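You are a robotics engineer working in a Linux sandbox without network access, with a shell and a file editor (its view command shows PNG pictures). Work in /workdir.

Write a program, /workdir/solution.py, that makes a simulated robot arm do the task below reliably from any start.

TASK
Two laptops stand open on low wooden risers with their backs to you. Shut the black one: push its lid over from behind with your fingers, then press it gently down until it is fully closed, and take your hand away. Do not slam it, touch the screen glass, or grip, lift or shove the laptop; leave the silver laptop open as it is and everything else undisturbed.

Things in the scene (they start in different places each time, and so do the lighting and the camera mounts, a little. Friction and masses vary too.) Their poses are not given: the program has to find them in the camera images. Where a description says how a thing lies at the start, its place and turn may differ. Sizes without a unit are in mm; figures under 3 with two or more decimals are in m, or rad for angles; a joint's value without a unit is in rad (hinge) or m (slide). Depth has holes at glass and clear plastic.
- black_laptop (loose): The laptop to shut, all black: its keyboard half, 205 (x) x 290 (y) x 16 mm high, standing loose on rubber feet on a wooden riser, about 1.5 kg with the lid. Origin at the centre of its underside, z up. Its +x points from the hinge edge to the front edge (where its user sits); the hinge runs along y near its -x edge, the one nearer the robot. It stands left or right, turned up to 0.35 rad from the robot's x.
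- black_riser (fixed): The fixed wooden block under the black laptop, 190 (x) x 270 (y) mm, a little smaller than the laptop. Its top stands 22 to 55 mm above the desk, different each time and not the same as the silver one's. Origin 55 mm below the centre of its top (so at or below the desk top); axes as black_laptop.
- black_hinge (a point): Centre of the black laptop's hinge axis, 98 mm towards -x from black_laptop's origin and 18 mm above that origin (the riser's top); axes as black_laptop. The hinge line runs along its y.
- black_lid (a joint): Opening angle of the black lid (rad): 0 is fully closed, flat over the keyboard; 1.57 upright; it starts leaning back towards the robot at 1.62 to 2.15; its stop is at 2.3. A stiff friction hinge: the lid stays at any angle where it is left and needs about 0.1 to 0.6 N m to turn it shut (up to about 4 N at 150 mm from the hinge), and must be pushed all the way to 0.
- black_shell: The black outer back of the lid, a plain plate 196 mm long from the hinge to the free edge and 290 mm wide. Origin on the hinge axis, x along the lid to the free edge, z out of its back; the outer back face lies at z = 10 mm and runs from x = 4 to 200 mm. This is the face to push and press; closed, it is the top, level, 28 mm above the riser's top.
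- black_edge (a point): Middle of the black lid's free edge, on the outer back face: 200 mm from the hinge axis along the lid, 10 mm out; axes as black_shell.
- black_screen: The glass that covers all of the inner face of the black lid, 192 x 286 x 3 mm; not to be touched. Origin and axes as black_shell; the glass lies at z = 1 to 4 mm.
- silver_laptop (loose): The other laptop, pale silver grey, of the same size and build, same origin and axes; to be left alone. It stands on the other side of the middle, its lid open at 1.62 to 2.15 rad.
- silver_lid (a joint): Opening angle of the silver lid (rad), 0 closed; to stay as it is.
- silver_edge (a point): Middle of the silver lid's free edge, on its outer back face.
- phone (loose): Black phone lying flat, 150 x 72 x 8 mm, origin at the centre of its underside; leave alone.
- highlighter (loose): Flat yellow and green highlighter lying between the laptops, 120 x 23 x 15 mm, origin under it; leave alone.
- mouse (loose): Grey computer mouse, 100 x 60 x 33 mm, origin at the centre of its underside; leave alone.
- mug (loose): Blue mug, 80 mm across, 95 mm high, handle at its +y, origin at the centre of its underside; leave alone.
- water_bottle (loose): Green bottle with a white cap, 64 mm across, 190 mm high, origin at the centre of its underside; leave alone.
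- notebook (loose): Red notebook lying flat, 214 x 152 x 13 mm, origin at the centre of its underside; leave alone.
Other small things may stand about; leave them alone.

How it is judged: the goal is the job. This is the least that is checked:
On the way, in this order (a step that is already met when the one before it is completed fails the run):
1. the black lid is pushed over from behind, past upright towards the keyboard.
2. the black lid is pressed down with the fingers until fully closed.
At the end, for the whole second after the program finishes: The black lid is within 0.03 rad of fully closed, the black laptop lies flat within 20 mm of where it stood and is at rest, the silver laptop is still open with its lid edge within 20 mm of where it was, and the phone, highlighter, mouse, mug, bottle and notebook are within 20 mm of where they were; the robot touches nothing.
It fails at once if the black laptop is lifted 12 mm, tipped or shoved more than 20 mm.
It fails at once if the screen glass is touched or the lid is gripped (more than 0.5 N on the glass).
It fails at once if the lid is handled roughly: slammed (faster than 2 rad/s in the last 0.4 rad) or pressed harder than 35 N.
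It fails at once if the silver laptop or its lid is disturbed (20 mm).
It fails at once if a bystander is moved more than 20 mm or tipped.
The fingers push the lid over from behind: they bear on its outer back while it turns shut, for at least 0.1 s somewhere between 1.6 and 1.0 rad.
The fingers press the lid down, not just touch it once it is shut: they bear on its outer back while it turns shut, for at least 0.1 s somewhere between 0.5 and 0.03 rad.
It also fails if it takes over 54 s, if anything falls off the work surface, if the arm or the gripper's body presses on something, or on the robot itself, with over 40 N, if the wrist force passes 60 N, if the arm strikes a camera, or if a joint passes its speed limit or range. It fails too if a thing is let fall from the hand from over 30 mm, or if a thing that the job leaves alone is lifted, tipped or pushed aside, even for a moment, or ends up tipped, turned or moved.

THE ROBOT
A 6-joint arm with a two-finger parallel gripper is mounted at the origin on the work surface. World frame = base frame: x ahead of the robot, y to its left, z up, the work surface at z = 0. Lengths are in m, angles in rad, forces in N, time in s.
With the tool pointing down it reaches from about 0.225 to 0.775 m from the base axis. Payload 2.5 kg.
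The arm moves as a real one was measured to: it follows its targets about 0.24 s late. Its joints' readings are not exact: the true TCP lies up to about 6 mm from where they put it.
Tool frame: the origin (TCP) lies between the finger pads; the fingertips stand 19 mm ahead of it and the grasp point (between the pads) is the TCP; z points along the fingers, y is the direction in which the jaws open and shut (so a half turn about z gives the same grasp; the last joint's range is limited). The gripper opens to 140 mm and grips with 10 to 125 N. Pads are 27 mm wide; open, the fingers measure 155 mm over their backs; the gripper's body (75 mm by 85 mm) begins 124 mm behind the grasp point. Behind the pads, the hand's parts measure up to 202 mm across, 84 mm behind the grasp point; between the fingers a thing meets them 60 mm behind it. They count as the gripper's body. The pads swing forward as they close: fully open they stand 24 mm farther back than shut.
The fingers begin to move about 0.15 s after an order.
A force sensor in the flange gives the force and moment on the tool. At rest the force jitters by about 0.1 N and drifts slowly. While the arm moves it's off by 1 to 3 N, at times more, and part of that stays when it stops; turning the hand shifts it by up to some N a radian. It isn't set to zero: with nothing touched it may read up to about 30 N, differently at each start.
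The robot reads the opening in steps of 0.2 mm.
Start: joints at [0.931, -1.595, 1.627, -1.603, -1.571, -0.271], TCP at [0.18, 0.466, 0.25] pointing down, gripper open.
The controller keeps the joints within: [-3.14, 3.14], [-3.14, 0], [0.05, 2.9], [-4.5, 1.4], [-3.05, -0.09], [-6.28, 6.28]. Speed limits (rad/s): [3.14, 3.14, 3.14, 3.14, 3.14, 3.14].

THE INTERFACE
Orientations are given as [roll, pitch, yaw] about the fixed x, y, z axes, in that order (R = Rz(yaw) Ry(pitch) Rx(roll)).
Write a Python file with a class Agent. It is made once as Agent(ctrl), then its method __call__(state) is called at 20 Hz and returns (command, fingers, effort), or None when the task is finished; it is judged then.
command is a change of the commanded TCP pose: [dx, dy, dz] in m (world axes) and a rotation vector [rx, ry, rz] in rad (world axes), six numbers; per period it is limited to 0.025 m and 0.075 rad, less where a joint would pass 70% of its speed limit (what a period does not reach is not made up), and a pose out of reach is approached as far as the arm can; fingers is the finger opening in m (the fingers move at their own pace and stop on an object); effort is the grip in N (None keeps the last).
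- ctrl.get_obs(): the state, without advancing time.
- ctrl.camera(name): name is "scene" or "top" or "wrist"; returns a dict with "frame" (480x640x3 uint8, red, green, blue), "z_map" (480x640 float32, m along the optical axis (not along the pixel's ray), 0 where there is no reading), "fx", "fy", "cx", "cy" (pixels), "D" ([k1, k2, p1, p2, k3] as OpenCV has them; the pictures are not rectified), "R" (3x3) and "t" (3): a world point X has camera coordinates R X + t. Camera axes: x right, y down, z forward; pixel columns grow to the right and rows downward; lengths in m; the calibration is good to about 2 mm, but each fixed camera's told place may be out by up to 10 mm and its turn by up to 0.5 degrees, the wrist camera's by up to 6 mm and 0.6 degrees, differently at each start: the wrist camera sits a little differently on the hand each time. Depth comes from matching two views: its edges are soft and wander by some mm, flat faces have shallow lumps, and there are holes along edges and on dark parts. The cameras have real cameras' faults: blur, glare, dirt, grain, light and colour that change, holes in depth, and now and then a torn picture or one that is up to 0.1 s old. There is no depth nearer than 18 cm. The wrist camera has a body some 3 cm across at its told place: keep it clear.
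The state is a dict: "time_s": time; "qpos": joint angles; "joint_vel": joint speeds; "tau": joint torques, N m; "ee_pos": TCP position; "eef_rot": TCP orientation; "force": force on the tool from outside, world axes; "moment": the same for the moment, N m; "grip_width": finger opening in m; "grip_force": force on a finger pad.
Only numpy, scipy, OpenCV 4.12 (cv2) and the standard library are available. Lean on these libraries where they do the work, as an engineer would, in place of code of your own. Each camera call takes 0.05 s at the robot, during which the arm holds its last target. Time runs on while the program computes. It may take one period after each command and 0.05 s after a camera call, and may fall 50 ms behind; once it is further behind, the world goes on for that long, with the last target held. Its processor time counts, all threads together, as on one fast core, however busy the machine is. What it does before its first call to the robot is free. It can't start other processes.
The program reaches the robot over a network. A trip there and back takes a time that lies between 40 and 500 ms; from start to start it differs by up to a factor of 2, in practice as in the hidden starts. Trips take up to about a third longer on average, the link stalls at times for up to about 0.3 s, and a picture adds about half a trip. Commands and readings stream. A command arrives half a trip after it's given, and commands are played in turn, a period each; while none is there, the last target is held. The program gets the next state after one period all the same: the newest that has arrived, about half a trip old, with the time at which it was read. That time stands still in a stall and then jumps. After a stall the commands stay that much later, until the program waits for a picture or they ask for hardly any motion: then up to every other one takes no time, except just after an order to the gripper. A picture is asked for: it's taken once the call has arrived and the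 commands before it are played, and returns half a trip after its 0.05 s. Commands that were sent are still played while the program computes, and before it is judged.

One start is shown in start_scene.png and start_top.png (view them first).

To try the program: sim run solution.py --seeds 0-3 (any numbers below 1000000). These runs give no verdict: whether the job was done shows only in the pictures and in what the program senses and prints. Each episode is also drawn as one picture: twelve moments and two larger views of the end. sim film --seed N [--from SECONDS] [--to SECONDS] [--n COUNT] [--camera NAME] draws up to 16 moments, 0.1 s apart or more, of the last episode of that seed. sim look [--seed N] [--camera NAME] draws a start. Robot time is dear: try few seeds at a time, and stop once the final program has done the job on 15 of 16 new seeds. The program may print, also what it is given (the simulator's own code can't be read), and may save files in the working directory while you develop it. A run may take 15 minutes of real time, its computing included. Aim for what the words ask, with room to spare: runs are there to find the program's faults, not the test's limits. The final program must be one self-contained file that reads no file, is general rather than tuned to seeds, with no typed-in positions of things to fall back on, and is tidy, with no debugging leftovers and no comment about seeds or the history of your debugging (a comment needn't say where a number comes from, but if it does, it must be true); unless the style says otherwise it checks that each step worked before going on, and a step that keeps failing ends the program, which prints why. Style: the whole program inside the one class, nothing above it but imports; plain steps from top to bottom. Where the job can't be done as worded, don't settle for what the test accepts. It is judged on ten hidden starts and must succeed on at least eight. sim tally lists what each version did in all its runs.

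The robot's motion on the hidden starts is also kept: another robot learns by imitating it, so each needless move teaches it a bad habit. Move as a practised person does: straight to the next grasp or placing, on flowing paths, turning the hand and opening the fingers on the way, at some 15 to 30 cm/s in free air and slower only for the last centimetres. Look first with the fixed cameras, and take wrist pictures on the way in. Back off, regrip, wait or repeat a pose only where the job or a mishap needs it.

View /workdir/start_scene.png

View /workdir/start_top.png

```bash
cd /workdir; ls -la; sim --help; sim run --help; sim look --help; sim film --help; nproc; python3 -c "import scipy,numpy,cv2;print(scipy.__version__,numpy.__version__,cv2.__version__)"; python3 -c "import matplotlib"
```

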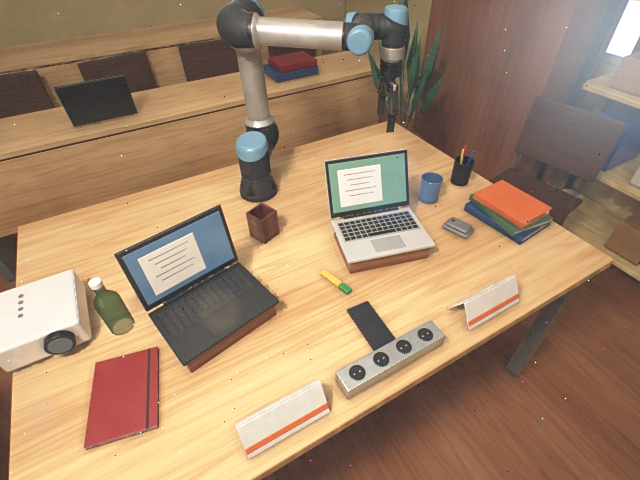

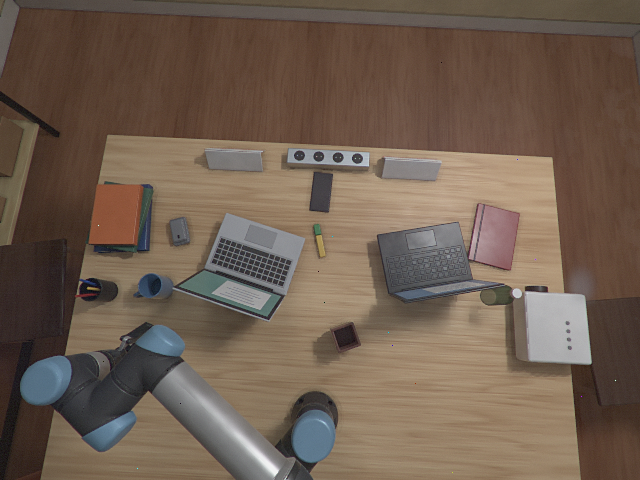

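```text
total 896
drwxr-xr-x  3 agent agent   4096 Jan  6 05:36 .
drwxr-xr-x 23 root  root    4096 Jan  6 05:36 ..
drwxr-xr-x  2 agent agent   4096 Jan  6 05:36 pics
-rw-r--r--  1 agent agent 448320 Jan  1  1970 start_scene.png
-rw-r--r--  1 agent agent 452007 Jan  1  1970 start_top.png
usage: sim [-h] {run,look,film,tally} ...

positional arguments:
  {run,look,film,tally}

options:
  -h, --help            show this help message and exit
usage: sim run [-h] [--seeds SEEDS] [--film] program

positional arguments:
  program

options:
  -h, --help     show this help message and exit
  --seeds SEEDS
  --film
usage: sim look [-h] [--seed SEED] [--camera CAMERA]

options:
  -h, --help       show this help message and exit
  --seed SEED
  --camera CAMERA
usage: sim film [-h] [--seed SEED] [--from START] [--to STOP] [--n N]
                [--camera CAMERA]

options:
  -h, --help       show this help message and exit
  --seed SEED
  --from START
  --to STOP
  --n N
  --camera CAMERA
4
1.16.1 2.3.5 4.12.0
Traceback (most recent call last):
  File "<string>", line 1, in <module>
    import matplotlib
ModuleNotFoundError: No module named 'matplotlib'
```

```bash
cd /workdir; mkdir -p data; cat > grab.py <<'E'
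import numpy as np, pickle, time, os
class Agent:
    def __init__(s, ctrl):
        s.c=ctrl
    def __call__(s, st):
        d={'st':st}
        for n in ['scene','top','wrist']:
            d[n]=s.c.camera(n); print(n,s.c.get_obs()['time_s'])
        d['scene2']=s.c.camera('scene'); d['top2']=s.c.camera('top')
        k=len(os.listdir('/workdir/data'))
        pickle.dump(d,open('/workdir/data/g%d_%d.pkl'%(time.time()*1000,os.getpid()),'wb'))
        print(st)
        return None
E
sim run grab.py --seeds 0-7; ls data pics; sim tally
```

```text
seed 0: ran (2.1 s)
  peaks (forces smoothed over 0.04 s; joint_speed as a share of its limit): {'wrist_N': 0.02, 'joint_speed': 0.0}
  printed:
    scene 0.125
    top 0.275
    wrist 0.45
    {'time_s': 0.0, 'qpos': array([ 0.930696, -1.5945  ,  1.6272  , -1.6035  , -1.5708  , -0.271308]), 'joint_vel': array([ 7.19289607e-04, -3.23984984e-04, -1.18960211e-03, -8.34680463e-04,
           -9.88090079e-04, -6.79264015e-06]), 'tau': array([ 2.84924412e-03, -2.27630830e+01, -2.36917611e+01, -2.62695908e+00,
            6.25573453e-03,  1.53615846e-03]), 'ee_pos': array([0.18024702, 0.46638977, 0.25019886]), 'eef_rot': array([ 3.14158813e+00, -2.55445470e-06,  1.20200400e+00]), 'force': array([ 2.94527907,  4.81158119, -8.00522422]), 'moment': array([ 0.11762941, -0.16396434, -0.0547076 ]), 'grip_force': 0.0, 'grip_width': 0.140008}
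seed 1: ran (2.04 s)
  peaks (forces smoothed over 0.04 s; joint_speed as a share of its limit): {'wrist_N': 0.02, 'joint_speed': 0.0}
  printed:
    scene 0.1167
    top 0.2583
    wrist 0.4083
    {'time_s': 0.0, 'qpos': array([ 0.930696, -1.5945  ,  1.6272  , -1.6035  , -1.5708  , -0.271296]), 'joint_vel': array([-0.00015333,  0.00029115, -0.00100349, -0.00036202,  0.00144013,
            0.00109425]), 'tau': array([ 3.68267415e-03, -2.27681227e+01, -2.36898589e+01, -2.62638832e+00,
            1.05027085e-02,  3.57783410e-03]), 'ee_pos': array([0.18024702, 0.46638977, 0.25019886]), 'eef_rot': array([ 3.14158813e+00, -2.55450898e-06,  1.20199200e+00]), 'force': array([ 0.48189892, -5.19252096, -2.08059232]), 'moment': array([-0.04904686,  0.02258679, -0.05810111]), 'grip_force': 0.0, 'grip_width': 0.140008}
seed 2: ran (2.19 s)
  peaks (forces smoothed over 0.04 s; joint_speed as a share of its limit): {'wrist_N': 0.02, 'joint_speed': 0.0}
  printed:
    scene 0.1333
    top 0.3167
    wrist 0.4917
    {'time_s': 0.0, 'qpos': array([ 0.930708, -1.5945  ,  1.6272  , -1.6035  , -1.5708  , -0.271296]), 'joint_vel': array([-0.00031069, -0.0004967 ,  0.00087652,  0.00014579,  0.00082869,
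           -0.00093465]), 'tau': array([ 2.86305075e-03, -2.27715105e+01, -2.36919113e+01, -2.62703570e+00,
            6.60446806e-03, -2.76960561e-03]), 'ee_pos': array([0.18024142, 0.46639193, 0.25019886]), 'eef_rot': array([ 3.14158813e+00, -2.55450898e-06,  1.20200400e+00]), 'force': array([-0.22780346, -1.48084486, -7.0310069 ]), 'moment': array([ 0.06157557,  0.09478304, -0.02121452]), 'grip_force': 0.0, 'grip_width': 0.140008}
seed 3: ran (2.1 s)
  peaks (forces smoothed over 0.04 s; joint_speed as a share of its limit): {'wrist_N': 0.02, 'joint_speed': 0.0}
  printed:
    scene 0.125
    top 0.2833
    wrist 0.4417
    {'time_s': 0.0, 'qpos': array([ 0.930696, -1.5945  ,  1.6272  , -1.6035  , -1.5708  , -0.271296]), 'joint_vel': array([-0.0005185 ,  0.00069919,  0.00021217,  0.00039698, -0.0001852 ,
           -0.00063832]), 'tau': array([-3.53650014e-04, -2.27772023e+01, -2.36927771e+01, -2.62272391e+00,
            8.41807258e-03, -5.52306843e-04]), 'ee_pos': array([0.18024702, 0.46638977, 0.25019886]), 'eef_rot': array([ 3.14158813e+00, -2.55450898e-06,  1.20199200e+00]), 'force': array([2.4551828 , 0.3952194 , 1.02051642]), 'moment': array([ 0.00781254, -0.03550579, -0.01167796]), 'grip_force': 0.0, 'grip_width': 0.140008}
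seed 4: ran (2.16 s)
  peaks (forces smoothed over 0.04 s; joint_speed as a share of its limit): {'wrist_N': 0.02, 'joint_speed': 0.0}
  printed:
    scene 0.1333
    top 0.3
    wrist 0.475
    {'time_s': 0.0, 'qpos': array([ 0.930696, -1.5945  ,  1.6272  , -1.6035  , -1.5708  , -0.271296]), 'joint_vel': array([-4.96346997e-05,  3.67515764e-04, -2.84851830e-04, -8.72760298e-04,
           -5.18334344e-04,  2.93372467e-04]), 'tau': array([ 2.19279603e-03, -2.27744925e+01, -2.36927944e+01, -2.62551160e+00,
            3.16737096e-03, -2.10428927e-03]), 'ee_pos': array([0.18024702, 0.46638977, 0.25019886]), 'eef_rot': array([ 3.14158813e+00, -2.55450898e-06,  1.20199200e+00]), 'force': array([-6.56980152, -0.91798997, -1.775447  ]), 'moment': array([-0.00702334,  0.20278671, -0.07032353]), 'grip_force': 0.0, 'grip_width': 0.140008}
seed 5: ran (2.19 s)
  peaks (forces smoothed over 0.04 s; joint_speed as a share of its limit): {'wrist_N': 0.02, 'joint_speed': 0.0}
  printed:
    scene 0.1333
    top 0.3167
    wrist 0.5
    {'time_s': 0.0, 'qpos': array([ 0.930696, -1.5945  ,  1.6272  , -1.6035  , -1.5708  , -0.271308]), 'joint_vel': array([ 4.31167277e-04,  1.40045798e-03, -5.41126596e-04, -1.43576577e-03,
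            4.52992742e-04, -2.66330343e-05]), 'tau': array([ 2.57295219e-03, -2.27815364e+01, -2.36966438e+01, -2.62374020e+00,
            2.13585326e-03,  1.78813044e-03]), 'ee_pos': array([0.18024702, 0.46638977, 0.25019886]), 'eef_rot': array([ 3.14158813e+00, -2.55445470e-06,  1.20200400e+00]), 'force': array([ 0.74776907, -5.53084144, -1.20918734]), 'moment': array([-0.33250826, -0.0963418 ,  0.22830873]), 'grip_force': 0.0, 'grip_width': 0.140008}
seed 6: ran (2.12 s)
  peaks (forces smoothed over 0.04 s; joint_speed as a share of its limit): {'wrist_N': 0.02, 'joint_speed': 0.0}
  printed:
    scene 0.125
    top 0.2917
    wrist 0.45
    {'time_s': 0.0, 'qpos': array([ 0.930696, -1.5945  ,  1.6272  , -1.6035  , -1.5708  , -0.271296]), 'joint_vel': array([-0.00059389,  0.00115665,  0.00016703, -0.0009724 , -0.00034018,
            0.00038751]), 'tau': array([ 9.97701837e-04, -2.27748981e+01, -2.36921656e+01, -2.62190996e+00,
            1.02826326e-02,  1.71740510e-03]), 'ee_pos': array([0.18024702, 0.46638977, 0.25019886]), 'eef_rot': array([ 3.14158813e+00, -2.55450898e-06,  1.20199200e+00]), 'force': array([-2.16098194,  6.67254444,  0.67256407]), 'moment': array([0.17668478, 0.04777118, 0.05258648]), 'grip_force': 0.0, 'grip_width': 0.140008}
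seed 7: ran (2.01 s)
  peaks (forces smoothed over 0.04 s; joint_speed as a share of its limit): {'wrist_N': 0.02, 'joint_speed': 0.0}
  printed:
    scene 0.1167
    top 0.2583
    wrist 0.3917
    {'time_s': 0.0, 'qpos': array([ 0.930696, -1.5945  ,  1.6272  , -1.6035  , -1.5708  , -0.271308]), 'joint_vel': array([-0.00041491,  0.00011637,  0.00014074, -0.00019586,  0.00111042,
           -0.0007362 ]), 'tau': array([ 2.09300093e-03, -2.27705650e+01, -2.36952807e+01, -2.61824471e+00,
            3.65959073e-03, -5.34596948e-03]), 'ee_pos': array([0.18024702, 0.46638977, 0.25019886]), 'eef_rot': array([ 3.14158813e+00, -2.55445470e-06,  1.20200400e+00]), 'force': array([ 1.45548085, -4.6356968 ,  0.41230222]), 'moment': array([-0.09642289, -0.03333478, -0.00218902]), 'grip_force': 0.0, 'grip_width': 0.140008}
8 run
data:
g1799213797315_885.pkl
g1799213797771_882.pkl
g1799213797913_883.pkl
g1799213798281_886.pkl
g1799213803530_2135.pkl
g1799213803779_2141.pkl
g1799213803916_2138.pkl
g1799213804140_2144.pkl

pics:
version 1, grab.py: 8 runs, on seeds 0-7; peak wrist force 0 N, highest fall 0 mm, largest shift of a thing to be left alone 0 mm
The program as it stands hasn't run.
```

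```bash
cd /workdir; cat > v.py <<'E'
import pickle,glob,numpy as np,cv2
np.set_printoptions(precision=3,suppress=True)
fs=sorted(glob.glob('data/g*.pkl'))
D=[pickle.load(open(f,'rb')) for f in fs]
for n in ['scene','top','wrist']:
    for d in D[:3]:
        c=d[n]; print(n,c['fx'],c['fy'],c['cx'],c['cy'],c['D'],-c['R'].T@c['t']); print(c['R'])
    ims=[d[n]['frame'][...,::-1] for d in D]
    cv2.imwrite(f'pics/all_{n}.png',np.vstack([np.hstack(ims[i:i+3]) for i in (0,3)]))
def world(c):
    K=np.array([[c['fx'],0,c['cx']],[0,c['fy'],c['cy']],[0,0,1]])
    u,v=np.meshgrid(np.arange(640.),np.arange(480.))
    xy=cv2.undistortPoints(np.stack([u,v],-1).reshape(-1,1,2),K,np.array(c['D'])).reshape(480,640,2)
    P=np.dstack([xy,np.ones((480,640))])*c['z_map'][...,None]
    return (P-c['t'])@c['R']
for n in ['scene','top']:
    ims=[]
    for d in D[:6]:
        W=world(d[n]); im=cv2.applyColorMap(np.clip((W[...,2]+.02)/.3*255,0,255).astype('uint8'),cv2.COLORMAP_TURBO); im[d[n]['z_map']==0]=255; ims.append(im)
    cv2.imwrite(f'pics/z_{n}.png',np.vstack([np.hstack(ims[i:i+3]) for i in (0,3)]))
E
python3 v.py
```

View /workdir/pics/all_top.png

View /workdir/pics/z_top.png

View /workdir/pics/all_scene.png

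View /workdir/pics/z_scene.png

View /workdir/pics/all_wrist.png

```text
scene 381.9 381.9 325.7 241.8 [0. 0. 0. 0. 0.] [ 1.234 -0.394  0.888]
[[ 0.494  0.87  -0.006]
 [ 0.607 -0.349 -0.714]
 [-0.623  0.349 -0.7  ]]
scene 381.9 381.9 325.7 241.8 [0. 0. 0. 0. 0.] [ 1.216 -0.389  0.905]
[[ 0.497  0.868  0.005]
 [ 0.609 -0.345 -0.714]
 [-0.618  0.358 -0.7  ]]
scene 381.9 381.9 325.7 241.8 [0. 0. 0. 0. 0.] [ 1.22  -0.409  0.862]
[[ 0.52   0.854  0.01 ]
 [ 0.583 -0.346 -0.735]
 [-0.625  0.388 -0.678]]
top 366.18 366.23 321.49 235.12 [-0.033  0.037  0.    -0.    -0.013] [ 0.315 -0.006  1.296]
[[ 0.09  -0.996  0.01 ]
 [-0.976 -0.09  -0.198]
 [ 0.198  0.008 -0.98 ]]
top 366.18 366.23 321.49 235.12 [-0.033  0.037  0.    -0.    -0.013] [ 0.31  -0.016  1.268]
[[-0.027 -1.    -0.003]
 [-0.974  0.027 -0.225]
 [ 0.225 -0.004 -0.974]]
top 366.18 366.23 321.49 235.12 [-0.033  0.037  0.    -0.    -0.013] [ 0.288 -0.004  1.286]
[[-0.038 -0.999 -0.013]
 [-0.972  0.04  -0.232]
 [ 0.233  0.003 -0.973]]
wrist 435.43 434.31 311.25 242.26 [-0.053  0.059  0.001  0.    -0.019] [0.204 0.532 0.455]
[[ 0.933 -0.361 -0.001]
 [-0.353 -0.912  0.207]
 [-0.075 -0.193 -0.978]]
wrist 435.43 434.31 311.25 242.26 [-0.053  0.059  0.001  0.    -0.019] [0.204 0.532 0.455]
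[[ 0.933 -0.361 -0.001]
 [-0.353 -0.912  0.207]
 [-0.075 -0.193 -0.978]]
wrist 435.43 434.31 311.25 242.26 [-0.053  0.059  0.001  0.    -0.019] [0.204 0.532 0.455]
[[ 0.933 -0.361 -0.001]
 [-0.353 -0.912  0.207]
 [-0.075 -0.193 -0.978]]
```

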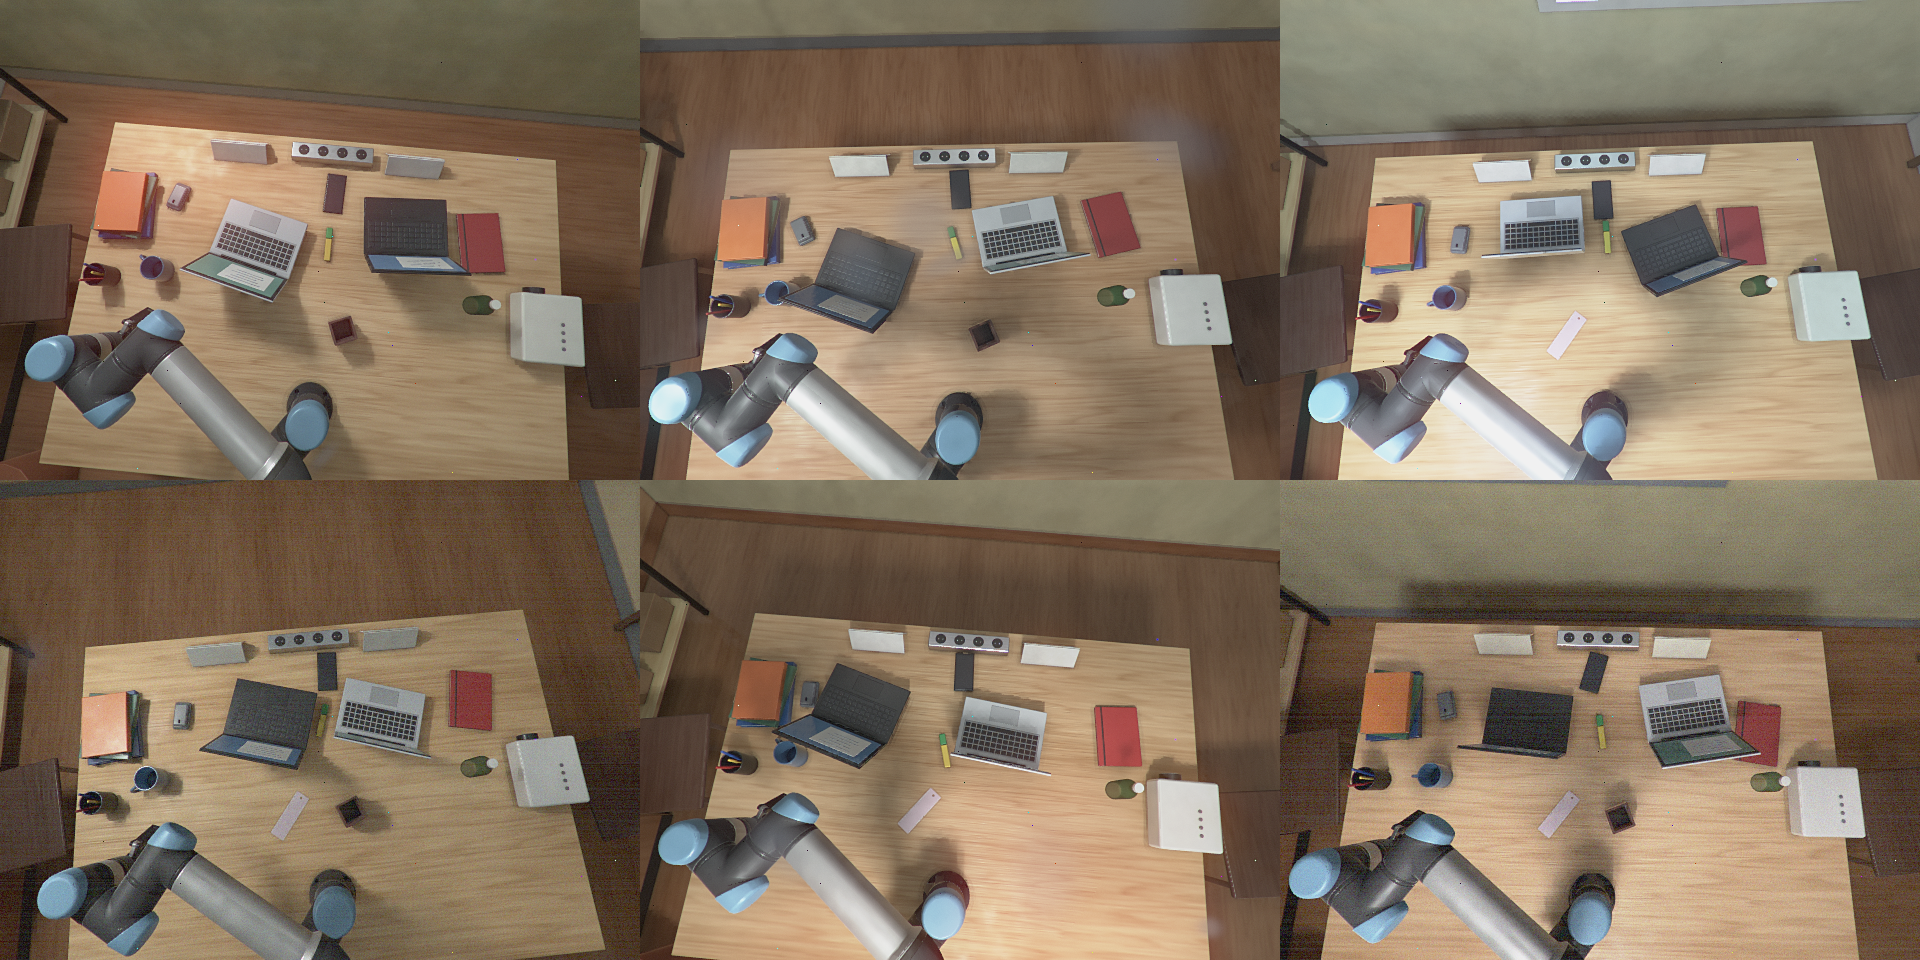

